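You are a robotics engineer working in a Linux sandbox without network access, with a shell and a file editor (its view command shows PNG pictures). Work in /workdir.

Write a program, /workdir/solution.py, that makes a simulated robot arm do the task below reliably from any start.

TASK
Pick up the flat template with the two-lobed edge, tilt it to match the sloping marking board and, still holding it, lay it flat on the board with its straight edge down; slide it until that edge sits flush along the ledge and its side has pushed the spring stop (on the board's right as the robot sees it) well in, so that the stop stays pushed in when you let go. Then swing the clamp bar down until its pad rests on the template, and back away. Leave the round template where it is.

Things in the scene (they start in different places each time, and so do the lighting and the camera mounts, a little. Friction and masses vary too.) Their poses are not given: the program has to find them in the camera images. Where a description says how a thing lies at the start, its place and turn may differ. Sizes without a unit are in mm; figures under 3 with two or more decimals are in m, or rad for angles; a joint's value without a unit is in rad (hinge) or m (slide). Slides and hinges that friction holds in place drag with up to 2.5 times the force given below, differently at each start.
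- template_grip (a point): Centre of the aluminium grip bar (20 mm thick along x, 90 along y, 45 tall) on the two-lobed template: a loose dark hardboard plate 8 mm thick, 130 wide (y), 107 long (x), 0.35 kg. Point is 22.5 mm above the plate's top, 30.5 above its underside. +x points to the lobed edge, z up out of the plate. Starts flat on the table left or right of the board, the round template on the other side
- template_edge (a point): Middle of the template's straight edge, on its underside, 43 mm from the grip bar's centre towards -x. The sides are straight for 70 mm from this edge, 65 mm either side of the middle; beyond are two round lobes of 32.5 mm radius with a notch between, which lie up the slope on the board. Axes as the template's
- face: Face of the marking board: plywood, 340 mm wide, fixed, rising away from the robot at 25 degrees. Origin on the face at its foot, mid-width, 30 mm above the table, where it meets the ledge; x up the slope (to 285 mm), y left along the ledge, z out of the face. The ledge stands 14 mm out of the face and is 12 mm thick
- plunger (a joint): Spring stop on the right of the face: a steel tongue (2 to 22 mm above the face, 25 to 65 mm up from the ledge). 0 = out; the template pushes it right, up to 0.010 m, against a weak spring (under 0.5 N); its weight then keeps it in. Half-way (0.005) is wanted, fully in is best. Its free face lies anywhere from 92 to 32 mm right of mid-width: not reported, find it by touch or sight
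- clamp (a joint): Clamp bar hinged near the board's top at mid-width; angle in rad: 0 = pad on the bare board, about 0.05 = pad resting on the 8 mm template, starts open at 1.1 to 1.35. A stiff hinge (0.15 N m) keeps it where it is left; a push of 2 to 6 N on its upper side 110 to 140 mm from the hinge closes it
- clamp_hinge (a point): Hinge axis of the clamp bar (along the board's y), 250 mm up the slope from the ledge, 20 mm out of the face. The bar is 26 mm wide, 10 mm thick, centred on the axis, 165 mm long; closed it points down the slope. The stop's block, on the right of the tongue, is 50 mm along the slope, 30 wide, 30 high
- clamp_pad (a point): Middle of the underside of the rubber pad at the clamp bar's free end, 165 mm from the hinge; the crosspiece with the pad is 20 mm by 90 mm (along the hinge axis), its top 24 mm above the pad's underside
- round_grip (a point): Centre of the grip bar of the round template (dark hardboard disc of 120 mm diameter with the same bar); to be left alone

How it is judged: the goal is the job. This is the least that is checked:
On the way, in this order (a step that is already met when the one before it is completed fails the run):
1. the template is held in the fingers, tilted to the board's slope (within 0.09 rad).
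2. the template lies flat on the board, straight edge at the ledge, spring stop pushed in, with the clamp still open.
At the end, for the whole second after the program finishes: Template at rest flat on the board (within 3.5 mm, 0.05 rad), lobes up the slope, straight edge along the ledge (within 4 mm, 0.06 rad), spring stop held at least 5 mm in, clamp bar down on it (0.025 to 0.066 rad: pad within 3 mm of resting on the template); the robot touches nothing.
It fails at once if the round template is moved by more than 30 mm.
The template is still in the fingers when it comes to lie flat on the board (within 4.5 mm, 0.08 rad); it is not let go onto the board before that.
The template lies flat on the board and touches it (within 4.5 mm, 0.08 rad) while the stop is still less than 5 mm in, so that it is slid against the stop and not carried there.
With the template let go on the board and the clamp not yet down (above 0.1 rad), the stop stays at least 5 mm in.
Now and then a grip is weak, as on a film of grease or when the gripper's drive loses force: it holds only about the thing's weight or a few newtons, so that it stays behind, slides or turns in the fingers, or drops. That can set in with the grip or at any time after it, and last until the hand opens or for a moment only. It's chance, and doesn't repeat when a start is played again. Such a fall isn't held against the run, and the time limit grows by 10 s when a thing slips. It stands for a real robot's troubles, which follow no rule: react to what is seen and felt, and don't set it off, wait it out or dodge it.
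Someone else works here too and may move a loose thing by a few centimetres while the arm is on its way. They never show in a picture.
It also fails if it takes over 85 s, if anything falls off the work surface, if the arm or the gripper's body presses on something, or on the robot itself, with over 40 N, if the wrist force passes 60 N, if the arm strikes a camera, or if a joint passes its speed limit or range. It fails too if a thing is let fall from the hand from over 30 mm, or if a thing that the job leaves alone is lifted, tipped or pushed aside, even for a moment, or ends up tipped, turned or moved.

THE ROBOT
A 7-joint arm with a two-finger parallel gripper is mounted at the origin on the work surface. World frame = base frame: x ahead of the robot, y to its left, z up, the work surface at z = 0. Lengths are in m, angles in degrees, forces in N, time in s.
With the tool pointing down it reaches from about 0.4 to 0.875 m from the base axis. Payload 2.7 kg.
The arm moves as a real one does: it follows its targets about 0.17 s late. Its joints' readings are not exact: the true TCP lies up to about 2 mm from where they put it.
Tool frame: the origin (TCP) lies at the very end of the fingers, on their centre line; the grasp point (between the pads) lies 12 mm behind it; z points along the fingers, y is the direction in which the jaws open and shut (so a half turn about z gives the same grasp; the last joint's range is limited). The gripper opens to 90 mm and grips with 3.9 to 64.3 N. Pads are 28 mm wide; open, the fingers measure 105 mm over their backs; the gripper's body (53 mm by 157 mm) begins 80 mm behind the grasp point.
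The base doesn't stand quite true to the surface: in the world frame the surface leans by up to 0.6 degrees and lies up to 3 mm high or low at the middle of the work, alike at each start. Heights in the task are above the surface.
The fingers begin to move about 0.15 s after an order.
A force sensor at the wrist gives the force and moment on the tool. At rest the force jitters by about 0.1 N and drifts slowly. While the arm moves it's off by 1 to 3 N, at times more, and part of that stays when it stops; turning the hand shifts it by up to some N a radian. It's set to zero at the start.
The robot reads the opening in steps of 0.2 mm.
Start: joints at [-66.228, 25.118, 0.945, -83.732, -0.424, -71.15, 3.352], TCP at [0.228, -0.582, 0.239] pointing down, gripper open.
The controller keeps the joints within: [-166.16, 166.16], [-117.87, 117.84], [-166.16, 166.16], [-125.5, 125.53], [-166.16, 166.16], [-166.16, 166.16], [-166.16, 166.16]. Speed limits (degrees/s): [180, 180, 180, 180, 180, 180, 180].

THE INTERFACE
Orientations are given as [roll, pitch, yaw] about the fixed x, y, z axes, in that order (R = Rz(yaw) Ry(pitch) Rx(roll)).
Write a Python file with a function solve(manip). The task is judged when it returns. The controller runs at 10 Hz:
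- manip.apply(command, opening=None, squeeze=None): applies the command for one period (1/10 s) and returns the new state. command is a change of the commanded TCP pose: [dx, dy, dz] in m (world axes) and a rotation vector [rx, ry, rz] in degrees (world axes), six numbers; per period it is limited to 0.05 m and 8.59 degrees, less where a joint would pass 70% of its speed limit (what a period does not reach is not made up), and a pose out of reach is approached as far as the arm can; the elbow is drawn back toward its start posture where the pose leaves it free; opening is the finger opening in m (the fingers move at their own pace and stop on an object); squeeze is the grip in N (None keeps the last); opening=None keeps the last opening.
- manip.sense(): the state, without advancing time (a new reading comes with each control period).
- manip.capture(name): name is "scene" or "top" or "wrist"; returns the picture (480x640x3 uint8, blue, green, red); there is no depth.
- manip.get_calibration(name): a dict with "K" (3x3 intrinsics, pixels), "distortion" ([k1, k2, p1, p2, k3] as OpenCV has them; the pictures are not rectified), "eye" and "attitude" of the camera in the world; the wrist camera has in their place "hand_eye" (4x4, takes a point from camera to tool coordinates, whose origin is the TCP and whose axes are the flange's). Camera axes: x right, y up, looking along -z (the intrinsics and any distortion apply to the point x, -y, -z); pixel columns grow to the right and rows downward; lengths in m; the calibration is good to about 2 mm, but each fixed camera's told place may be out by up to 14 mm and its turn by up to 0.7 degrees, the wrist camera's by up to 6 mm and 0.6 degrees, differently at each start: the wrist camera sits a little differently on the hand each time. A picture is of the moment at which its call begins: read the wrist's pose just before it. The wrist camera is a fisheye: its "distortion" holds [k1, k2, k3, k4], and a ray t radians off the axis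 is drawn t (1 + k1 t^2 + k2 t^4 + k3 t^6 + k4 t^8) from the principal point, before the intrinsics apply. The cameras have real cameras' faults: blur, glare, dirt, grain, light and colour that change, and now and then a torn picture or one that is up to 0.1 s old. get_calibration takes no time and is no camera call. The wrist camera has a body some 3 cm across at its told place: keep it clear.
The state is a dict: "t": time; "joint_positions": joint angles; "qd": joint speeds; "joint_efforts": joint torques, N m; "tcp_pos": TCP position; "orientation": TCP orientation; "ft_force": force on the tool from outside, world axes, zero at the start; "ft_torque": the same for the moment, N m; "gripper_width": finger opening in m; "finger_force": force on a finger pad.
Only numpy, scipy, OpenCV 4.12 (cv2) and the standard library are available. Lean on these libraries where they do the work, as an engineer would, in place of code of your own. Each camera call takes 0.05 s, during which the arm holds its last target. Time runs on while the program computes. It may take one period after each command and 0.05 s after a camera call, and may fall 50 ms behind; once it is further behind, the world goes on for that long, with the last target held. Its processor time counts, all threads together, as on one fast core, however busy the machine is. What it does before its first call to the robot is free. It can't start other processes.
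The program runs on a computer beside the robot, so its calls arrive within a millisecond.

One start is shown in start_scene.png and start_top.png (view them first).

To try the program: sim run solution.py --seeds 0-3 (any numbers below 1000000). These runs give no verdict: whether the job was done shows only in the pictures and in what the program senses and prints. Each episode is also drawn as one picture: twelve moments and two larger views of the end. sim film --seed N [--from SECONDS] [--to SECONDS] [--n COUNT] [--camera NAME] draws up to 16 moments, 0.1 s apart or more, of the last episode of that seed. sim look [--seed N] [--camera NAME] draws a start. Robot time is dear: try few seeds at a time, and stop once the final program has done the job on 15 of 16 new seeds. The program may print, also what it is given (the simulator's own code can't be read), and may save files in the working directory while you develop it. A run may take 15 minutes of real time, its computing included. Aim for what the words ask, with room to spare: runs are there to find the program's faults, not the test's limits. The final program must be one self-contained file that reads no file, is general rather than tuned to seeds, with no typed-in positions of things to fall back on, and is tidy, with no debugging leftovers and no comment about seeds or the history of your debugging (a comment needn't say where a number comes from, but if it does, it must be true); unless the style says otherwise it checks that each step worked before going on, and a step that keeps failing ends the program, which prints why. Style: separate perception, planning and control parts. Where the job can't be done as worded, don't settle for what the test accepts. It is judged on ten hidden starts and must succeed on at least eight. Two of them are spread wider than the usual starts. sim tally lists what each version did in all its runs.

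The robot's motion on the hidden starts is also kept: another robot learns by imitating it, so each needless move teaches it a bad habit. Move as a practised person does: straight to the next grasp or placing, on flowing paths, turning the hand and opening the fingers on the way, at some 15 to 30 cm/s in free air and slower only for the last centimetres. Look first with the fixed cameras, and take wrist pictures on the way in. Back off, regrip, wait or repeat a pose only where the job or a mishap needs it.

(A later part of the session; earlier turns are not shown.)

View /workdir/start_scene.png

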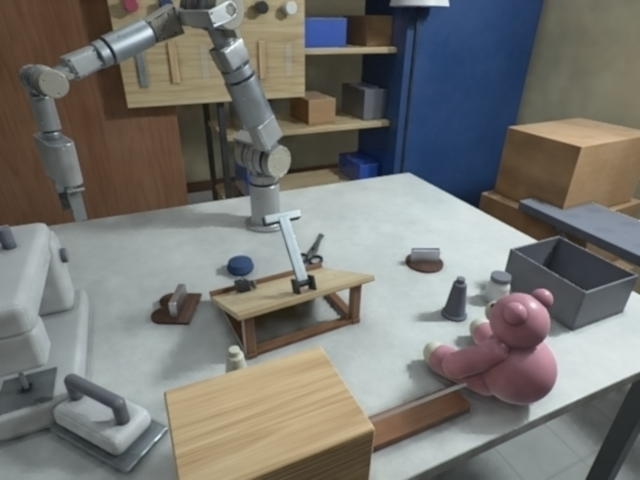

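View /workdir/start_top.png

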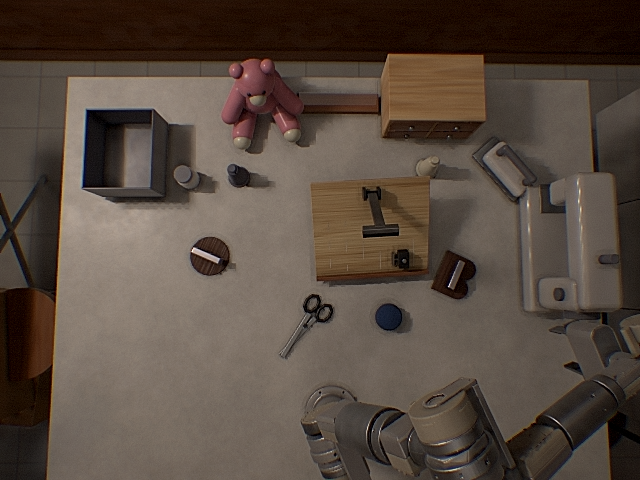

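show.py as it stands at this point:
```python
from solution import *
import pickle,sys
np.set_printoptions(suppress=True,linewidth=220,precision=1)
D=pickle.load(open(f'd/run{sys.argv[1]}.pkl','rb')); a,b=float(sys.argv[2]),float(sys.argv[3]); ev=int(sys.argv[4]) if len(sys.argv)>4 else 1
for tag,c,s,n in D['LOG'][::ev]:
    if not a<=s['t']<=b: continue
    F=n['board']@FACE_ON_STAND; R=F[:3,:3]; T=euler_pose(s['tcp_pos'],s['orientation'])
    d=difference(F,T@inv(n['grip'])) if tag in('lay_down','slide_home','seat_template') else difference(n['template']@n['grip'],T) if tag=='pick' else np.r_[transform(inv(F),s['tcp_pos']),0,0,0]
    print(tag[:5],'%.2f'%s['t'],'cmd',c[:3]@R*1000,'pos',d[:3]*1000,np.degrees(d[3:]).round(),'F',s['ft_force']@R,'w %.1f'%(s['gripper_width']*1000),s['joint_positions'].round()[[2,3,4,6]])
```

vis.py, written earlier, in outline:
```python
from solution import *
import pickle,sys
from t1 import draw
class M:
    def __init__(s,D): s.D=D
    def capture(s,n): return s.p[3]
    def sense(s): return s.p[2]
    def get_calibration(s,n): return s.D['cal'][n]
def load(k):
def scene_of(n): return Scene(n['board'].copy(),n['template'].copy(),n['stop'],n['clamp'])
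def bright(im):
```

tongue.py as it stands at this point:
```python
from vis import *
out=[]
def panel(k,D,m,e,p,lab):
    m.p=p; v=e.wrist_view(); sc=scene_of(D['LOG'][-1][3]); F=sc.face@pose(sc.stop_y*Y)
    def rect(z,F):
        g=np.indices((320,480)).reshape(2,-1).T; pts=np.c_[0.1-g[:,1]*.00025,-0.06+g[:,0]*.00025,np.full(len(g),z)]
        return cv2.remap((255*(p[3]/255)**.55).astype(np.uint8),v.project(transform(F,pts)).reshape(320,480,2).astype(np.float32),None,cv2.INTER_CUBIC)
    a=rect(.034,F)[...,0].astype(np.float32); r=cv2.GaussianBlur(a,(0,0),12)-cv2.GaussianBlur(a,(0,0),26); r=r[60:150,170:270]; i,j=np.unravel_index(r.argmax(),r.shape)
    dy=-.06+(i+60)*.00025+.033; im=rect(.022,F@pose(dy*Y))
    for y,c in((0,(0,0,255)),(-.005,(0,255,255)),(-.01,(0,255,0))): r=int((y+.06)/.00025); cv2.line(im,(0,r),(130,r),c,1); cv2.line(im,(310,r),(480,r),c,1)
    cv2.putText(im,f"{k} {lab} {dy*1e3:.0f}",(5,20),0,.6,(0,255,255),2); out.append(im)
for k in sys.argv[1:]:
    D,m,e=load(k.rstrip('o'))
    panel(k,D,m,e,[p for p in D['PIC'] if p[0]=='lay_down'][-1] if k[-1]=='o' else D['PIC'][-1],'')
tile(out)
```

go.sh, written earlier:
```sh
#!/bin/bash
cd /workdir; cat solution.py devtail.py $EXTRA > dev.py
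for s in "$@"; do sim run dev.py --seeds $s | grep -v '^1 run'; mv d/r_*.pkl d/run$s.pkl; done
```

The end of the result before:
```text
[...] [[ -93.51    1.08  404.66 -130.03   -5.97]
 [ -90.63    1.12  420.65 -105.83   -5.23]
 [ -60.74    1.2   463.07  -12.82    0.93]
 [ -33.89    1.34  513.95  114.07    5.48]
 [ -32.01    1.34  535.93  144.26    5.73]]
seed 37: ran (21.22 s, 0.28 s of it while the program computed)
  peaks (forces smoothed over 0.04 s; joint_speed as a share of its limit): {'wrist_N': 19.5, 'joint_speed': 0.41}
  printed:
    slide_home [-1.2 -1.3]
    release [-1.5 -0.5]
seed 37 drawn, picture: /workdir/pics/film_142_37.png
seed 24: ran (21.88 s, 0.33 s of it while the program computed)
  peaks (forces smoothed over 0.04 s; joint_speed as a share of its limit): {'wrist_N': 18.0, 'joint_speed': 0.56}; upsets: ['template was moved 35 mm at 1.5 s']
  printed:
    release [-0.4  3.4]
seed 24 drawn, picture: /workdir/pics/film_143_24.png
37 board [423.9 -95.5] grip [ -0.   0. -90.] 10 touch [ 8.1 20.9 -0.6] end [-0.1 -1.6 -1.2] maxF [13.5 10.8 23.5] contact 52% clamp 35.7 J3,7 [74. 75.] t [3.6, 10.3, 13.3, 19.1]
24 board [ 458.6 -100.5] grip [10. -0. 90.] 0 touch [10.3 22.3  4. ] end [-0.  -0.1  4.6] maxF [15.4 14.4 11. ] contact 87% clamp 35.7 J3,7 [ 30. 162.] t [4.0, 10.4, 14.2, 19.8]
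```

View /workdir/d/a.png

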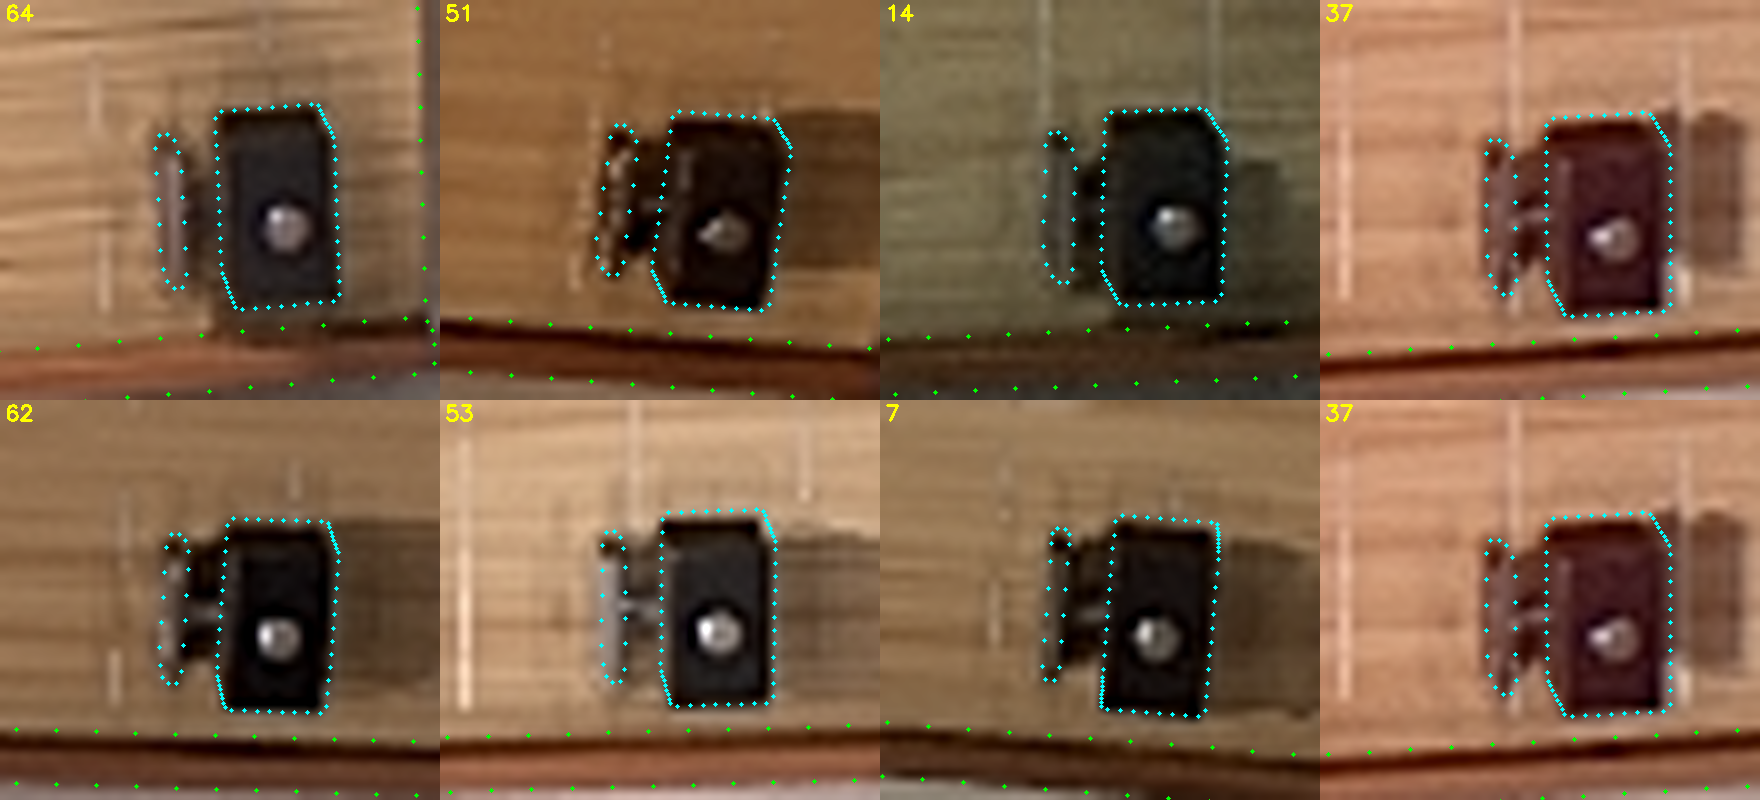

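```bash
cd /workdir && python3 show.py 24 11.5 14.9 | cut -c1-100; cat > tv2.py <<'E'
from vis import *
out=[]
for k in sys.argv[1:]:
    D,m,e=load(k); m.p=D['PIC'][0]; sc=e.survey(); b=sc.board; v=e.top_view(); c=v.project(transform(sc.face,[(0.05,sc.home_y-.02,0)]))[0].astype(int)
    P=[p for p in D['PIC'] if p[1]=='top']
    for p in (P[0],P[-2],P[-1]):
        Z=8; im=cv2.resize(bright(p[3])[c[1]-28:c[1]+28,c[0]-38:c[0]+38],None,fx=Z,fy=Z,interpolation=cv2.INTER_CUBIC)
        for sh,col in((TEMPLATE.moved(sc.face@pose(sc.home_y*Y)),(0,255,0)),(sc.stop(),(255,255,0))):
            for q in v.edges(sh)[1]: cv2.circle(im,tuple(((q-c+(38,28)+.5)*Z).astype(int)),2,col,-1)
        cv2.putText(im,k+p[0],(5,20),0,.7,(0,255,255),2); out.append(im)
tile(out,3)
E
python3 tv2.py 24 37
```

View /workdir/d/a.png

```text
slide 11.53 cmd [-0.9 -0.9 -0.1] pos [0.2 0.9 3.6] [-0.  0. -0.] F [3.  0.4 1.5] w 19.9 [  -8. -124.
slide 11.63 cmd [-0.9 -0.9 -0. ] pos [0.1 0.6 3.5] [ 0. -0. -0.] F [5.2 2.3 2.2] w 19.9 [  -8. -124.
slide 11.73 cmd [-0.9 -0.9  0. ] pos [ 0.  -0.1  3.5] [ 0. -0. -0.] F [7.8 3.  1.8] w 19.9 [  -8. -1
slide 11.83 cmd [ 1.2 -0.9  0. ] pos [-0.1 -0.7  3.4] [ 0. -0. -0.] F [11.4  3.7  1.7] w 19.9 [  -8.
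slide 11.93 cmd [ 0.5 -0.9 -0. ] pos [-0.1 -0.7  3.5] [ 0. -0. -0.] F [15.7  4.3  2.6] w 20.0 [  -8.
slide 12.03 cmd [ 0.5 -0.9  0. ] pos [-0.2 -0.7  3.5] [ 0. -0. -0.] F [16.3  4.5  1.8] w 20.0 [  -8.
slide 12.13 cmd [ 0.5 -0.9  0. ] pos [-0.2 -0.6  3.5] [ 0. -0. -0.] F [15.2  5.5  3.5] w 20.0 [  -9.
slide 12.23 cmd [ 0.5 -0.9  0.1] pos [-0.2 -0.8  3.6] [ 0. -0. -0.] F [13.9  5.9  4.7] w 20.0 [  -9.
slide 12.33 cmd [ 0.5 -0.9  0.1] pos [-0.2 -1.   3.6] [ 0. -0. -0.] F [12.7  6.8  5.5] w 20.0 [  -9.
slide 12.43 cmd [ 0.5 -0.9  0.1] pos [-0.2 -1.2  3.7] [ 0. -0. -0.] F [11.3  7.2  6.1] w 20.0 [  -9.
slide 12.53 cmd [ 0.5 -0.9  0.1] pos [-0.2 -1.5  3.7] [ 1.  0. -0.] F [11.   8.   6.4] w 20.0 [  -9.
slide 12.63 cmd [ 0.5 -0.9  0.1] pos [-0.2 -1.7  3.9] [ 1.  0. -0.] F [10.2  8.9  7.2] w 20.0 [  -9.
slide 12.73 cmd [ 0.4 -0.9  0.2] pos [-0.2 -2.   4. ] [ 1.  0. -0.] F [9.6 9.3 6.9] w 20.0 [  -9. -1
slide 12.83 cmd [ 0.4 -0.9  0.2] pos [-0.3 -2.2  4.1] [ 1.  0. -0.] F [ 9.  10.2  7.2] w 20.0 [  -9.
slide 12.93 cmd [ 0.3 -0.9  0.2] pos [-0.3 -2.4  4.3] [ 1.  0. -0.] F [ 8.4 11.3  7.5] w 20.0 [  -9.
slide 13.03 cmd [ 0.3 -0.9  0.2] pos [-0.3 -2.6  4.4] [ 1.  0. -0.] F [ 8.1 12.   7.7] w 20.0 [  -9.
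slide 13.13 cmd [0.3 1.8 0.2] pos [-0.3 -2.9  4.6] [ 1.  0. -0.] F [ 7.3 12.5  7.7] w 20.0 [  -9. -1
slide 13.23 cmd [0.2 0.8 0.2] pos [-0.3 -3.   4.7] [ 1.  0. -0.] F [ 8.6 13.2  7.4] w 20.0 [  -9. -1
slide 13.33 cmd [0.3 0.8 0.2] pos [-0.3 -3.1  4.7] [ 1.  0. -0.] F [ 9.3 13.4  6.8] w 20.0 [  -9. -1
slide 13.43 cmd [0.4 0.8 0.2] pos [-0.3 -3.   4.8] [ 1.  0. -1.] F [ 9.6 11.7  5.8] w 20.0 [  -9. -1
slide 13.53 cmd [0.4 0.8 0.1] pos [-0.3 -3.   4.8] [ 1.  0. -1.] F [9.4 9.5 3.9] w 20.0 [  -9. -124.
slide 13.63 cmd [0.4 0.8 0.1] pos [-0.3 -3.   4.9] [ 1.  0. -1.] F [9.3 7.2 2.3] w 20.0 [  -9. -124.
slide 13.73 cmd [0.4 0.6 0. ] pos [-0.3 -2.9  4.9] [ 1.  0. -1.] F [8.9 6.5 1.9] w 20.0 [  -9. -124.
slide 13.83 cmd [0.3 0.6 0. ] pos [-0.2 -2.8  4.8] [ 1.  1. -1.] F [8.5 5.4 2.5] w 20.0 [  -9. -124.
slide 13.93 cmd [0.3 0.4 0. ] pos [-0.2 -2.8  4.7] [ 1.  1. -1.] F [8.  5.  2.7] w 20.0 [  -9. -124.
slide 14.03 cmd [0.3 0.4 0. ] pos [-0.1 -2.7  4.6] [ 1.  1. -1.] F [7.8 4.3 2.9] w 20.0 [  -9. -124.
slide 14.13 cmd [0.3 0.3 0. ] pos [-0.1 -2.6  4.6] [ 1.  1. -1.] F [7.7 3.8 2.8] w 20.0 [  -9. -124.
slide 14.23 cmd [0.3 0.3 0. ] pos [-0.  -2.6  4.6] [ 1.  1. -1.] F [7.7 3.5 2.8] w 20.0 [  -9. -124.
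relea 14.33 cmd [0. 0. 0.] pos [43.2 -1.2 26.3] [0. 0. 0.] F [7.7 3.3 2.7] w 20.0 [  -9. -124.   52.
relea 14.43 cmd [0. 0. 0.] pos [42.8 -2.1 26.2] [0. 0. 0.] F [ 3.5 -1.1 -0.8] w 22.7 [  -9. -124.   
relea 14.53 cmd [0. 0. 0.] pos [42.5 -4.2 26.3] [0. 0. 0.] F [ 1.7 -1.4 -0.8] w 33.1 [  -9. -124.   
close 14.68 cmd [-0.1 -0.3  3.7] pos [44.8 -4.2 26.2] [0. 0. 0.] F [ 2.  -1.1 -1.3] w 45.1 [  -9. -1
close 14.78 cmd [-0.2 -0.5  7.5] pos [46.2 -4.3 27.9] [0. 0. 0.] F [ 2.  -0.7 -1.4] w 45.9 [ -10. -1
close 14.88 cmd [-0.5 -0.5 12.4] pos [47.2 -5.4 33.5] [0. 0. 0.] F [ 2.4 -1.2 -1.3] w 45.9 [ -10. -1
```

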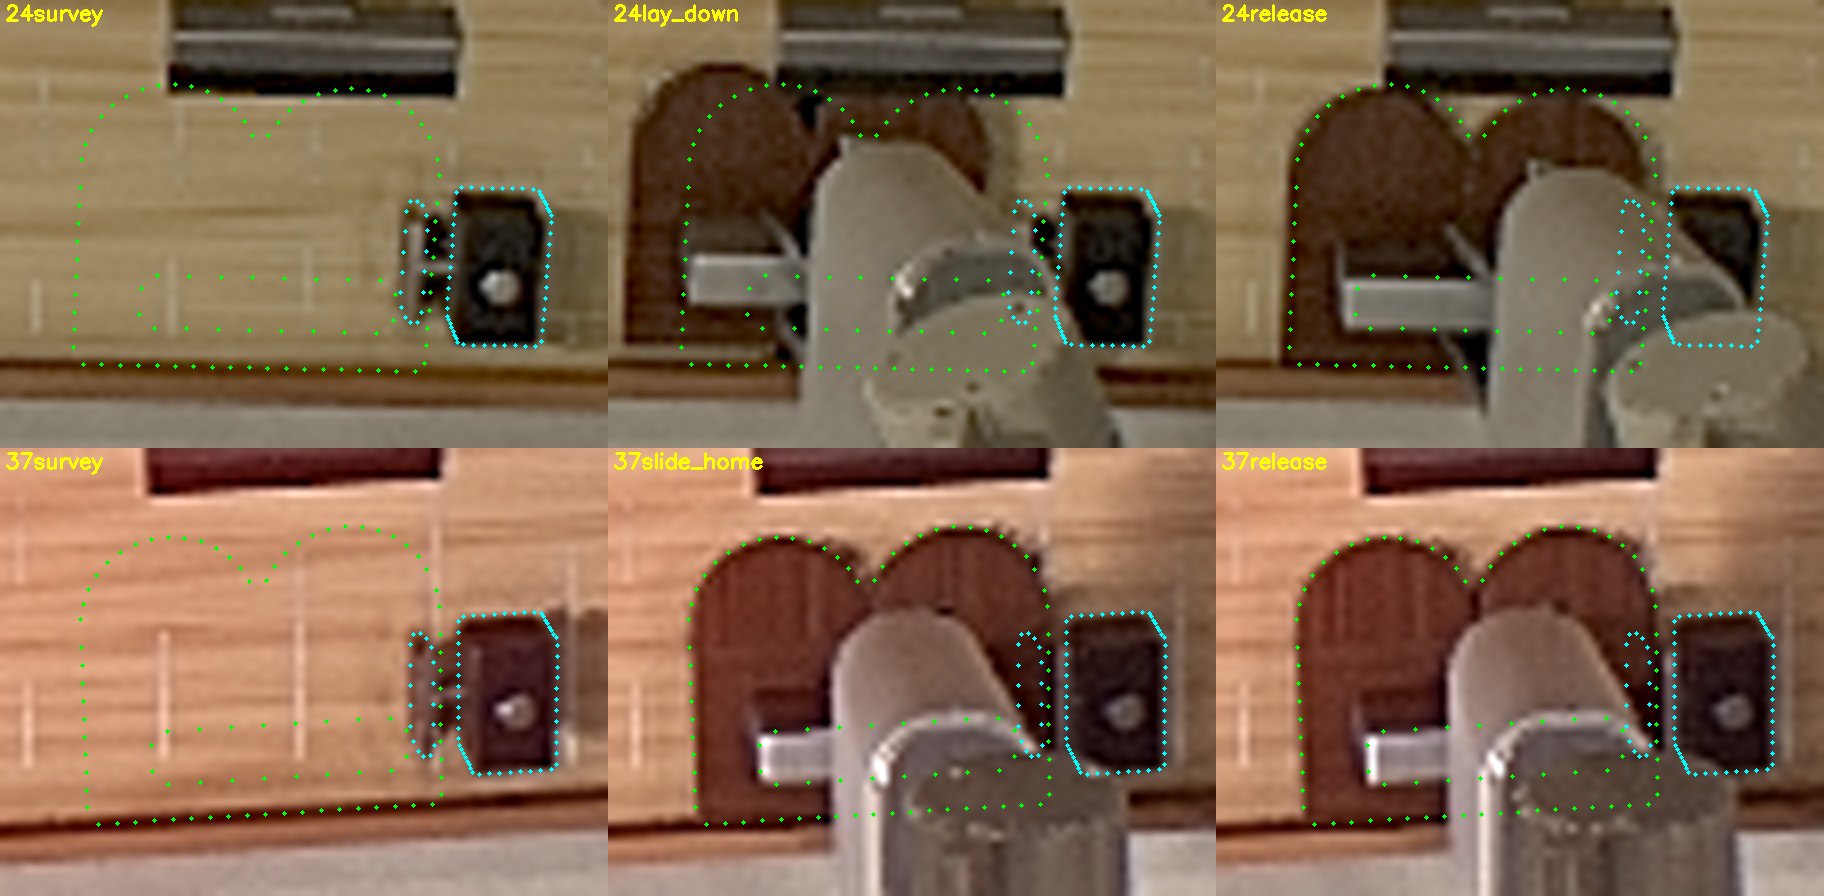

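```bash
cd /workdir && EXTRA=look_end.py ./go.sh 24 8; python3 tongue.py 24 8
```

View /workdir/d/a.png

```text
seed 24: ran (24.13 s, 0.28 s of it while the program computed)
  peaks (forces smoothed over 0.04 s; joint_speed as a share of its limit): {'wrist_N': 15.21, 'joint_speed': 0.57}; upsets: ['template was moved 35 mm at 1.4 s']
  printed:
    slide_home [-1.7  0.5]
    slide_home [-2.   0.5]
    slide_home [-2.  -0.4]
    release [-1.9  0.9]
seed 24 drawn, picture: /workdir/pics/film_144_24.png
seed 8: ran (21.55 s, 0.3 s of it while the program computed)
  peaks (forces smoothed over 0.04 s; joint_speed as a share of its limit): {'wrist_N': 17.48, 'joint_speed': 0.43}; upsets: ['template was moved 16 mm at 1.5 s']
  printed:
    slide_home [-1.8 -1.2]
    release [-1.3  1.3]
seed 8 drawn, picture: /workdir/pics/film_145_8.png
```

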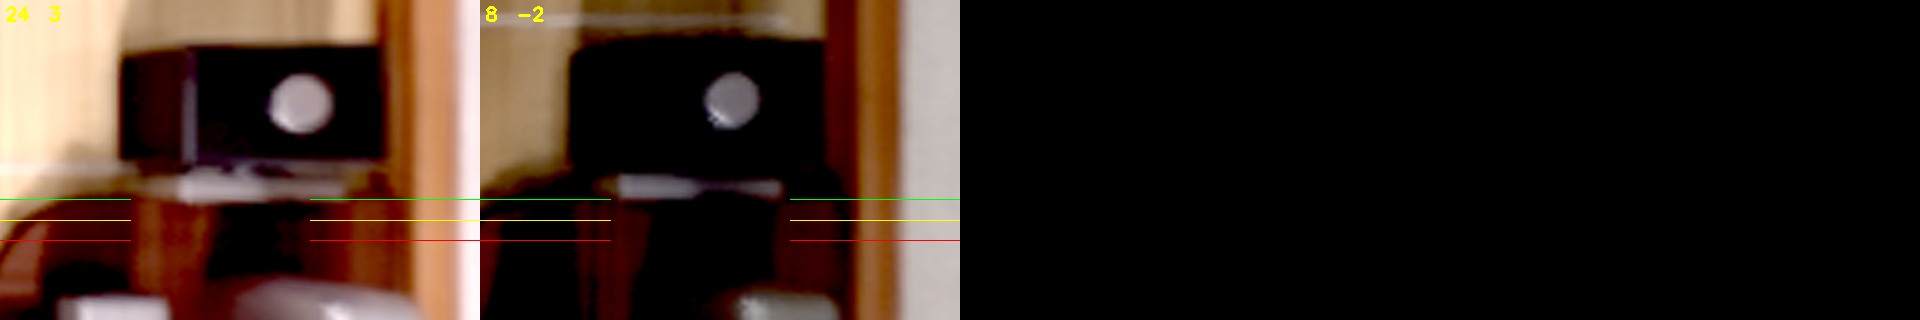

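```bash
cd /workdir && awk 'length>120' solution.py; wc -l solution.py; sed -n '1,125p;178,215p' solution.py; sed -n '/^# Planning/,/^class Job/p' solution.py
```

```text
1046 solution.py
"""Lay the two-lobed template on the marking board, slide it home and clamp it.

Perception fits edge models of the things to the top and wrist pictures, planning turns
their poses into routes for the hand, and control follows the routes and feels for the
face, the ledge, the stop and the clamp's seat.
"""
from collections import deque
from dataclasses import dataclass
from itertools import product

import cv2
import numpy as np
from scipy.optimize import least_squares
from scipy.spatial.transform import Rotation

cv2.setNumThreads(1)

# ---------------------------------------------------------------------------
# Geometry of the things (m, rad) and rigid-body helpers
# ---------------------------------------------------------------------------
# Template frame: middle of the straight edge on the underside, x to the lobes.
PLATE_THICK, PLATE_HALF, PLATE_SIDE, PLATE_LENGTH = 0.008, 0.065, 0.070, 0.107
LOBE_RADIUS = 0.0325
BAR_X, BAR_HALF_THICK, BAR_HALF_LENGTH, BAR_TOP = 0.043, 0.010, 0.045, 0.053
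# Board frame: foot of the face at mid-width, x up the slope, z out of the face.
SLOPE, FOOT_HEIGHT = np.radians(25), 0.030
FACE_LENGTH, FACE_HALF, FACE_THICK = 0.285, 0.170, 0.012
LEDGE_THICK, LEDGE_HEIGHT = 0.012, 0.014
HINGE = np.array([0.250, 0.0, 0.020])
CLAMP_LENGTH, CLAMP_HALF_WIDTH, CLAMP_HALF_THICK = 0.165, 0.013, 0.005
CLAMP_SHUT = 0.05
STOP_TRAVEL, BLOCK_HEIGHT = 0.010, 0.030
# Tool frame: origin at the fingertips, z along the fingers, jaws along y.
PAD_DEPTH, FINGER_HALF_WIDTH, FINGER_THICK = 0.012, 0.014, 0.0075
BODY_LOW, BODY_HIGH = np.array([-0.0265, -0.0785, -0.210]), np.array([0.0265, 0.0785, -0.092])
WRIST_LOW, WRIST_HIGH = np.array([-0.05, -0.05, -0.40]), np.array([0.05, 0.05, -0.21])

X, Y, Z = np.eye(3)
inv = np.linalg.inv


def pose(position=(0, 0, 0), rotvec=(0, 0, 0)):
    matrix = np.eye(4)
    matrix[:3, :3] = Rotation.from_rotvec(np.asarray(rotvec, float)).as_matrix()
    matrix[:3, 3] = position
    return matrix


def euler_pose(position, degrees):
    return pose(position, Rotation.from_euler("xyz", degrees, degrees=True).as_rotvec())


def transform(matrix, points):
    return np.asarray(points) @ matrix[:3, :3].T + matrix[:3, 3]


def shifted(matrix, shift):
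    return pose(shift) @ matrix


def rotvec_of(matrix):
    return Rotation.from_matrix(matrix[:3, :3]).as_rotvec()


def heading(matrix):
    return np.arctan2(matrix[1, 0], matrix[0, 0])


def difference(a, b):
    """Shift and turn that take pose a to pose b, in a's axes."""
    change = inv(a) @ b
    return np.r_[change[:3, 3], rotvec_of(change)]


def weighted_median(values, weights):
    order = np.argsort(values)
    return np.interp(weights.sum() / 2, np.cumsum(weights[order]) - weights[order] / 2, values[order])


def apart(a, b):
    """Distance between two poses of the template, at the worst of its corners."""
    corners = np.array(list(product((0, PLATE_LENGTH), (-PLATE_HALF, PLATE_HALF), (0,))))
    return np.linalg.norm(transform(a, corners) - transform(b, corners), axis=1).max()


def box_distance(points, frame, low, high):
    local = transform(inv(frame), points)
    outside = np.maximum(low - local, local - high)
    return np.linalg.norm(np.maximum(outside, 0), axis=1) + np.minimum(outside.max(1), 0)


class Mishap(Exception):
    """A step went wrong and can be tried again."""


class Failure(Exception):
    """The job cannot go on."""


FACE_ON_STAND = pose(FOOT_HEIGHT * Z, -SLOPE * Y)
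UNDER_BAR = pose(BAR_X * X)
GRASP_POINT = pose((BAR_X, 0, 0.034))


# ---------------------------------------------------------------------------
# Perception
# ---------------------------------------------------------------------------
# Each kind of edge is sought in its own mix of log blue, green and red, which rises
# from the inside of the thing to the outside whatever the light.
DARK, WOOD, LEDGE, STEEL, SHINY = range(5)
CUE_MIXES = np.array([[1 / 3, 1 / 3, 1 / 3],    # DARK: hardboard or the stop's black block
                      [1.3, 0.0, -1.3],         # WOOD: the warm board on the grey table
                      [0.0, 2.2, -1.8],         # LEDGE: the reddish ledge on the plywood
                      [-0.8, 0.4, 0.9]])        # STEEL: grey metal on the plywood
# SHINY edges (the grip bar) use the first mix and may be lighter on either side. Such a
# step in brightness also counts for WOOD edges, since colour alone places them poorly.
BLACK_LEVEL = 12


@dataclass
class Shape:
    """Sample points on a thing's edges, and the boxes of it that can hide them."""
    points: np.ndarray      # (n, 3)
    faces: np.ndarray       # (n, 2, 3) normals of the two faces that meet at each point
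    cues: np.ndarray        # (n,) kind of edge
    return shape


def marking_board():
    top_left, top_right = (FACE_LENGTH, FACE_HALF, 0), (FACE_LENGTH, -FACE_HALF, 0)
    ledge = box((-LEDGE_THICK, -FACE_HALF, 0), (0, FACE_HALF, LEDGE_HEIGHT), 0.012, WOOD)
    ledge.cues[ledge.points[:, 0] > -1e-6] = LEDGE
    return join([edge(spaced(top_left, top_right, 0.014) - FACE_THICK * Z, -Z, X, WOOD),
                 edge(spaced((0, FACE_HALF, 0), top_left, 0.010), Z, Y, WOOD),
                 edge(spaced((0, -FACE_HALF, 0), top_right, 0.010), Z, -Y, WOOD), ledge])


TEMPLATE = lobed_template()
CENTRED_TEMPLATE = TEMPLATE.moved(inv(UNDER_BAR))
ALL_ROUND = np.radians(np.arange(0, 360, 8))
BOARD = marking_board().moved(FACE_ON_STAND)
SLAB = (FACE_ON_STAND, np.array([-LEDGE_THICK, -FACE_HALF, -FACE_THICK]), np.array([FACE_LENGTH, FACE_HALF, 0]))
# The stop's y is counted from the tongue's free face, with the tongue out.
BLOCK = box((0.020, -0.048, 0), (0.070, -0.018, BLOCK_HEIGHT), 0.004, DARK)
STOP = BLOCK + box((0.025, -0.005, 0.002), (0.065, 0, 0.022), 0.008, STEEL)
CLAMP = (box((-CLAMP_LENGTH + 0.010, -CLAMP_HALF_WIDTH, -CLAMP_HALF_THICK),
             (-0.020, CLAMP_HALF_WIDTH, CLAMP_HALF_THICK), 0.015, STEEL)
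         + box((-CLAMP_LENGTH - 0.010, -0.045, -0.020), (-CLAMP_LENGTH + 0.010, 0.045, 0.004), 0.007, STEEL))


class View:
    """One picture with the camera that took it."""

    def __init__(self, image, calibration, tool=None):
        self.matrix, self.distortion = calibration["K"], calibration["distortion"]
        self.fisheye = "hand_eye" in calibration
        camera = (tool @ calibration["hand_eye"] if self.fisheye
                  else euler_pose(calibration["eye"], calibration["attitude"]))
        self.eye = camera[:3, 3]
        self.from_world = inv(camera @ pose(rotvec=np.pi * X))
        self.hiding = []
        levels = cv2.log(cv2.GaussianBlur(image.astype(np.float32), (0, 0), 0.8) + BLACK_LEVEL)
        self.image = cv2.transform(levels, CUE_MIXES)
# Planning
# ---------------------------------------------------------------------------
# A route is a list of (tool pose, speed). It is followed in hand coordinates:
# x, y, z, the fingers' tilt from the vertical about x and y, and the turn about them.
FREE_SPEED, NEAR_SPEED, CREEP_SPEED, TURN_SPEED = 0.28, 0.12, 0.004, np.radians(75)
LANDING_GAP = (0.009, 0.012)    # room left to the ledge and to the stop's tongue
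PUSH_RADIUS = 0.125
# The arm, as fitted to its joint readings: the folded elbow keeps the wrist from
# coming closer than this to the shoulder, and swings aside as it gets there.
WRIST_BEHIND_TCP, SHOULDER_HEIGHT, SHOULDER_OFFSET = 0.332, 0.259, 0.071
FOLDED_REACH, EASY_REACH = 0.405, 0.435
POINTING_DOWN = pose(rotvec=np.pi * X)


def hand_coordinates(tool):
    """The turn is counted so that the last joint stays within half a turn of its middle."""
    axis = np.cross(tool[:3, 2], Z)
    tilt = axis / np.sinc(np.arccos(np.clip(-tool[2, 2], -1, 1)) / np.pi)
    bearing = np.arctan2(tool[1, 3], tool[0, 3])
    turn = heading(pose(rotvec=-tilt) @ tool)
    return np.r_[tool[:3, 3], tilt[:2], bearing + (turn - bearing + np.pi) % (2 * np.pi) - np.pi]


def tool_pose(hand):
    return pose(hand[:3], (hand[3], hand[4], 0)) @ pose(rotvec=hand[5] * Z) @ POINTING_DOWN


def make_grip(side, lean):
    """Tool pose in the template's frame: jaws across the bar, the hand leaning along it."""
    return GRASP_POINT @ pose(rotvec=lean * X) @ pose(-PAD_DEPTH * Z, side * np.pi / 2 * Z) @ POINTING_DOWN


def approach_route(scene, grip, start):
    """From the start pose to the grasp, passing in front of the open clamp."""
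    grasp = scene.template @ grip
    up = scene.template[:3, 2]
    here, there = (transform(inv(scene.board), p[:3, 3]) for p in (start, grasp))
    above = shifted(grasp, np.clip(np.linalg.norm(there - here), 0.06, 0.11) * up)
    route = [(above, FREE_SPEED), (shifted(grasp, 0.05 * up), NEAR_SPEED), (grasp, NEAR_SPEED)]
    if here[1] * there[1] < 0 and abs(here[1]) > FACE_HALF:
        via = transform(scene.board, (-0.05, 0.10 * np.sign(there[1]), max(here[2], 0.22)))
        first, second = (np.linalg.norm(via - p[:3, 3]) for p in (start, above))
        share = min(first / (first + second) + 0.1, 1)
        hand = (1 - share) * hand_coordinates(start) + share * hand_coordinates(above)
        route.insert(0, (tool_pose(np.r_[via, hand[3:]]), FREE_SPEED))
    return route


def carry_route(scene, grip, start, slack):
    """From the template's start pose until it touches the face, beside the stop.

    It crosses the board in front of the open clamp, short of the full tilt by `slack`.
    """
    face = scene.face
    landing = np.array([LANDING_GAP[0], scene.stop_y + LANDING_GAP[1] + PLATE_HALF, 0])
    x, y, z = transform(inv(scene.board), transform(start, BAR_X * X))
    square = abs(heading(inv(face) @ start)) < 0.2
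    clearance = 0.025 + (0 if y > landing[1] + (-0.008 if square else 0.02) else BLOCK_HEIGHT)

    def crossing(at_y):
        place = (0.002 - 0.10 * slack, at_y, clearance + PLATE_LENGTH * np.sin(slack))
        return face @ pose(place, slack * Y)

    if abs(y) < FACE_HALF and z > FOOT_HEIGHT:
        lowest = transform(inv(face) @ start, TEMPLATE.points)[:, 2].min()
        stations = [shifted(start, max(clearance - lowest, 0.01) * face[:3, 2])]
    else:
        beside = abs(y) < FACE_HALF + 0.11
        height = FOOT_HEIGHT + np.tan(SLOPE) * np.clip(x + 0.08, 0.03, 0.26) + 0.025 if beside else 0.06
        stations = [shifted(start, max(height - z, 0.02) * Z)]
        if abs(y) > FACE_HALF:
            stations.append(crossing(np.sign(y) * min(abs(y) - 0.02, FACE_HALF + 0.07)))
    # Coming from the left it sinks while still short of the stop, in case that is nearer than it seems.
    short = np.clip(y - landing[1], 0, 0.012)
    route = [(station @ grip, 0.2) for station in stations] + [(crossing(landing[1] + short) @ grip, 0.17)]
    descent = (((0, short / 2, 0.015), 0.08), ((0, 0, 0.006), 0.025), ((0, 0, -0.016), CREEP_SPEED))
    return route + [(face @ pose(landing + offset) @ grip, speed) for offset, speed in descent]


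def clamp_hand(scene, angle, turn):
    """The upright hand with its closed fingertips on the clamp bar's upper side."""
    lift = CLAMP_HALF_THICK + FINGER_THICK * abs(np.sin(angle - SLOPE))
    tip = transform(scene.face @ pose(HINGE, angle * Y), (-PUSH_RADIUS, 0, lift))
    return tool_pose(np.r_[tip, 0, 0, turn])


def clamp_route(scene, start):
    """Off the grip bar, up and over the clamp's free end, and round with the bar until it is down."""
    turn = heading(scene.board) + np.pi / 2 * np.sign(hand_coordinates(start)[5] - heading(scene.board))
    bar = transform(inv(scene.board), scene.clamp().points)
    front, top = bar[:, 0].min(), bar[:, 2].max()
    y = transform(inv(scene.board), start[:3, 3])[1]
    over = ((front - BODY_HIGH[1] - 0.028, y / 2, top + BODY_HIGH[2] + 0.015),
            (front - 0.025, 0, top + 0.030), (front + 0.045, 0, top + 0.030))
    route = [(shifted(start, 0.035 * scene.face[:3, 2]), 0.15)]
    route += [(tool_pose(np.r_[transform(scene.board, point), 0, 0, turn]), 0.22) for point in over]
    return route + swing_route(scene, scene.clamp_angle, turn)


def swing_route(scene, angle, turn):
    """From clear above the bar, which stands at the given angle, until past its seat."""
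    swing = [(clamp_hand(scene, a, turn), 0.16) for a in np.linspace(angle + 0.18, CLAMP_SHUT + 0.19, 10)]
    return swing + [(clamp_hand(scene, CLAMP_SHUT + 0.115, turn), 0.05),
                    (clamp_hand(scene, CLAMP_SHUT + 0.065, turn), 0.016),
                    (clamp_hand(scene, CLAMP_SHUT - 0.08, turn), CREEP_SPEED)]


def route_risk(scene, camera, poses):
    """How far a series of poses comes too near the board, the clamp or the arm's limits."""
    ends = np.array([hand_coordinates(p) for p in poses])
    hands = np.vstack([np.linspace(a, b, 4, endpoint=False) for a, b in zip(ends, ends[1:])])
    tools = [tool_pose(hand) for hand in hands]
    clamp = scene.clamp().points[::3]
    corners = np.array(list(product(*zip(BODY_LOW, BODY_HIGH))))
    room = np.inf
    for tool in tools:
        lens = transform(tool, camera)
        board = box_distance(np.vstack([lens, transform(tool, corners)]), scene.face, *SLAB[1:])
        room = min(room, box_distance(clamp, tool, BODY_LOW, BODY_HIGH).min(), board[1:].min(),
                   min(board[0], np.linalg.norm(clamp - lens, axis=1).min()) - 0.025)
    wrists = np.array([transform(tool, -WRIST_BEHIND_TCP * Z) for tool in tools])
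    reach = np.hypot(np.hypot(wrists[:, 0], wrists[:, 1]) + SHOULDER_OFFSET, wrists[:, 2] - SHOULDER_HEIGHT).min()
    last_joint = np.abs(np.arctan2(ends[:, 1], ends[:, 0]) - ends[:, 5]).max()
    return (max(0.015 - room, 0) / 0.003 + (max(EASY_REACH - reach, 0) / (EASY_REACH - FOLDED_REACH) * 2) ** 2
            + max(last_joint - np.radians(145), 0) / np.radians(3))


def choose_grip(scene, camera, start):
    """The grip and the crossing tilt that give the safest route with the least turning and leaning."""
    options = []
    for side, lean, slack in product((-1, 1), np.radians((0, -10, 10, -20, 20)), np.radians((0, 10))):
        grip = make_grip(side, lean)
        turns = [hand_coordinates(p)[5] for p in (start, scene.template @ grip, scene.face @ grip)]
        # With side -1 the camera faces the stop, and the last joint has more room.
        effort = 0.5 * np.abs(np.diff(turns)).sum() + 0.2 * side + 4 * abs(lean) + 2 * slack
        options.append((effort, slack, grip))
    best_cost, best = np.inf, None
    for effort, slack, grip in sorted(options, key=lambda option: option[0]):
        if effort < best_cost:
            route = approach_route(scene, grip, start) + carry_route(scene, grip, scene.template, slack)
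            cost = effort + route_risk(scene, camera, [start] + [tool for tool, _ in route])
            if cost < best_cost:
                best_cost, best = cost, (grip, slack)
    return best


# ---------------------------------------------------------------------------
# Control
# ---------------------------------------------------------------------------
PERIOD, LAG = 0.1, 0.2
OPENING, RELEASE_OPENING = 0.068, 0.046
# At touch-down a light grip lets the template settle flat and limits the contact force.
SQUEEZE, SLIDING_SQUEEZE, LIGHT_SQUEEZE = 30.0, 18.0, 12.0
BUMP_FORCE = 25.0
# Sliding, along the face's x, y and z. On feeling a contact the target goes back by what it has
# run on meanwhile; after that it yields each period (m/N) so as to lean on it with a small force.
RUN_ON = np.array([0.0012, 0.0018, 0.0008])
LEAN_FORCE = np.array([2.5, 2.0, 5.0])
YIELD = np.array([6e-5, 10e-5, 3e-5])
MOST_ADVANCE, MOST_YIELD = np.array([0.0002, 0.0002, 0.0002]), np.array([0.0005, 0.0008, 0.0004])
SHIFT_LIMIT = np.array([0.012, 0.012, 0.012, 0.03, 0.03, 0.05])     # route correction per period


def contacts(push, felt, gap, to_go):
    """Whether the ledge, the stop's end and the face push back, beyond what friction explains."""
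    friction = 0.5 * (max(push[2], 0) + felt[0] * max(push[0], 0))
    at_stop = gap[1] < 0.008 and push[1] > 5 + (min(friction, 5) if to_go < 0 else friction)
    return np.array([push[0] > 3 + friction, at_stop, True])


def sliding_step(push, felt, feeling, gap):
    """One period's move on the face: seek each contact, go back on meeting it, then lean on it."""
    seeking = -PERIOD * np.r_[np.clip(2.0 * gap, 0.009, 0.025), 0] * (0.4 if push[2] > 12 else 1)
    leaning = np.clip(YIELD * (push - LEAN_FORCE), -MOST_ADVANCE, MOST_YIELD)
    return np.where(felt, leaning, np.where(feeling, RUN_ON, seeking))


class Arm:
    """Moves the hand along routes and keeps the recent forces."""

    def __init__(self, manip):
        self.manip = manip
        self.state = manip.sense()
        self.target = hand_coordinates(self.tool)
        self.targets = deque([(self.state["t"], self.target)], maxlen=8)
        self.forces = deque([self.force], maxlen=10)
        self.motion = np.eye(4)     # of the hand in the last period
        self.opening, self.squeeze = OPENING, SQUEEZE

    @property
    def tool(self):
        return euler_pose(self.state["tcp_pos"], self.state["orientation"])

    @property
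    def force(self):
        return np.asarray(self.state["ft_force"])

    @property
    def holding(self):
        return self.opening == 0 and abs(self.state["gripper_width"] - 2 * BAR_HALF_THICK) < 0.005

    def resting_force(self):
        """The force reading of a moment ago, before any contact that is just setting in."""
        return np.median(list(self.forces)[:7], axis=0)

    def step(self, target):
        old, new = tool_pose(self.target), tool_pose(target)
        command = np.r_[new[:3, 3] - old[:3, 3], np.degrees(rotvec_of(new @ inv(old)))]
        before = self.tool
        self.state = self.manip.apply(command, self.opening, self.squeeze)
        self.target, self.motion = target, self.tool @ inv(before)
        self.targets.append((self.state["t"], target))
        self.forces.append(self.force)
        self.allow_for_shortfall()

    def allow_for_shortfall(self):
        """The controller drops motion that it cannot make: move the remembered target to match."""
        times, targets = (np.array(column) for column in zip(*self.targets))
        due = np.array([np.interp(times[-1] - LAG, times, column) for column in targets.T])
        miss = hand_coordinates(self.tool) - due
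        shift = np.zeros(6)
        for part, allowed in ((slice(0, 3), 0.0025), (slice(3, 6), 0.007)):
            allowed += 0.45 * np.linalg.norm(np.diff(targets[-5:, part], axis=0), axis=1).max()
            size = np.linalg.norm(miss[part])
            if size > allowed:
                shift[part] = miss[part] * (1 - allowed / size)
        self.target = self.target + shift
        self.targets = deque([(t, target + shift) for t, target in self.targets], maxlen=8)

    def follow(self, route, goal=None, may_finish=lambda: True):
        """Follow a route, yielding in each period how many legs lie beyond the present one.

        A point runs along the straight legs and the hand is sent to the mean of its last few
        places, which rounds the corners. The route shifts so as to end at goal(), and its last
        leg is only taken while may_finish().
        """
        ends = [hand_coordinates(tool) for tool, _ in route]
        point, leg, shift = self.target, 0, np.zeros(6)
        trail = deque([point] * 4, maxlen=4)
        while True:
            last = len(route) - (1 if may_finish() else 2)
            leg, time_left = min(leg, last), PERIOD
            while time_left > 0:
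                way = ends[leg] - point
                needed = max(np.linalg.norm(way[:3]) / route[leg][1], np.linalg.norm(way[3:]) / TURN_SPEED)
                point = ends[leg] if needed <= time_left else point + way * time_left / needed
                time_left -= needed
                if leg == last:
                    break
                leg += time_left > 0
            if goal:
                change = hand_coordinates(goal()) - ends[-1] - shift
                change[5] = (change[5] + np.pi) % (2 * np.pi) - np.pi
                shift = shift + np.clip(change, -SHIFT_LIMIT, SHIFT_LIMIT)
            trail.append(point + shift)
            self.step(np.mean(trail, axis=0))
            push = self.force - self.resting_force()
            if np.linalg.norm(push) > BUMP_FORCE and push @ (trail[-1] - trail[0])[:3] < 0:
                self.give_way(push)
                raise Mishap("the hand bumped into something")
            yield len(route) - 1 - leg
            arrived = leg == last and time_left >= 0 and np.ptp(trail, axis=0).max() < 0.002
            if arrived and last == len(route) - 1:
                return

    def move(self, route):
        for _ in self.follow(route):
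            pass

    def give_way(self, push):
        self.step(hand_coordinates(shifted(self.tool, 0.008 * push / np.linalg.norm(push))))
        self.wait(lambda: False, 4)

    def wait(self, done, periods):
        for _ in range(periods):
            self.step(self.target)
            if done():
                return True
        return False

    def open(self, width):
        self.opening = width
        self.wait(lambda: self.state["gripper_width"] > min(width - 0.004, 0.032), 10)

    def close(self, squeeze):
        self.opening, self.squeeze = 0, squeeze
        self.wait(lambda: self.state["finger_force"] > 0.5 * squeeze or self.state["gripper_width"] < 0.01, 10)
        if not self.holding:
            self.open(OPENING)
            raise Mishap("the fingers did not close on the grip bar")


class Job:
```

```bash
cd /workdir && python3 - <<'E'
s=open('solution.py').read()
def rep(a,b):
    global s
    assert s.count(a)==1,(s.count(a),a)
    s=s.replace(a,b)
rep("# from the inside of the thing to the outside whatever the light.","# from the inside of the thing to the outside.")
rep("BLACK_LEVEL = 12\n","BLACK_LEVEL = 12    # added before taking logs, so that grain in dark parts is not blown up\n")
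rep("# With side -1 the camera faces the stop, and the last joint has more room.","# With side -1 the last joint has more room over the board.")
open('solution.py','w').write(s)
E
sim run solution.py --seeds 100-107
```

```text
seed 100: ran (21.32 s, 0.38 s of it while the program computed)
  peaks (forces smoothed over 0.04 s; joint_speed as a share of its limit): {'wrist_N': 23.14, 'joint_speed': 0.67}
seed 101: ran (20.27 s, 0.37 s of it while the program computed)
  peaks (forces smoothed over 0.04 s; joint_speed as a share of its limit): {'wrist_N': 21.57, 'joint_speed': 0.44}
seed 102: ran (21.39 s, 0.34 s of it while the program computed)
  peaks (forces smoothed over 0.04 s; joint_speed as a share of its limit): {'wrist_N': 23.64, 'joint_speed': 0.61}; upsets: ['template was moved 26 mm at 3.4 s']
seed 103: ran (21.72 s, 0.33 s of it while the program computed)
  peaks (forces smoothed over 0.04 s; joint_speed as a share of its limit): {'wrist_N': 24.62, 'joint_speed': 0.65}; upsets: ['template was moved 18 mm at 3.9 s']
seed 104: ran (19.77 s, 0.27 s of it while the program computed)
  peaks (forces smoothed over 0.04 s; joint_speed as a share of its limit): {'wrist_N': 19.3, 'joint_speed': 0.55}
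seed 105: ran (20.92 s, 0.27 s of it while the program computed)
  peaks (forces smoothed over 0.04 s; joint_speed as a share of its limit): {'wrist_N': 23.88, 'joint_speed': 0.49}; upsets: ['template was moved 29 mm at 3.6 s']
seed 106: ran (18.61 s, 0.36 s of it while the program computed)
  peaks (forces smoothed over 0.04 s; joint_speed as a share of its limit): {'wrist_N': 12.87, 'joint_speed': 0.68}
seed 107: ran (20.38 s, 0.28 s of it while the program computed)
  peaks (forces smoothed over 0.04 s; joint_speed as a share of its limit): {'wrist_N': 15.07, 'joint_speed': 0.52}
seed 100 drawn, picture: /workdir/pics/film_153_100.png
seed 101 drawn, picture: /workdir/pics/film_153_101.png
seed 102 drawn, picture: /workdir/pics/film_153_102.png
seed 103 drawn, picture: /workdir/pics/film_153_103.png
seed 104 drawn, picture: /workdir/pics/film_153_104.png
seed 105 drawn, picture: /workdir/pics/film_153_105.png
seed 106 drawn, picture: /workdir/pics/film_153_106.png
seed 107 drawn, picture: /workdir/pics/film_153_107.png
8 run
```

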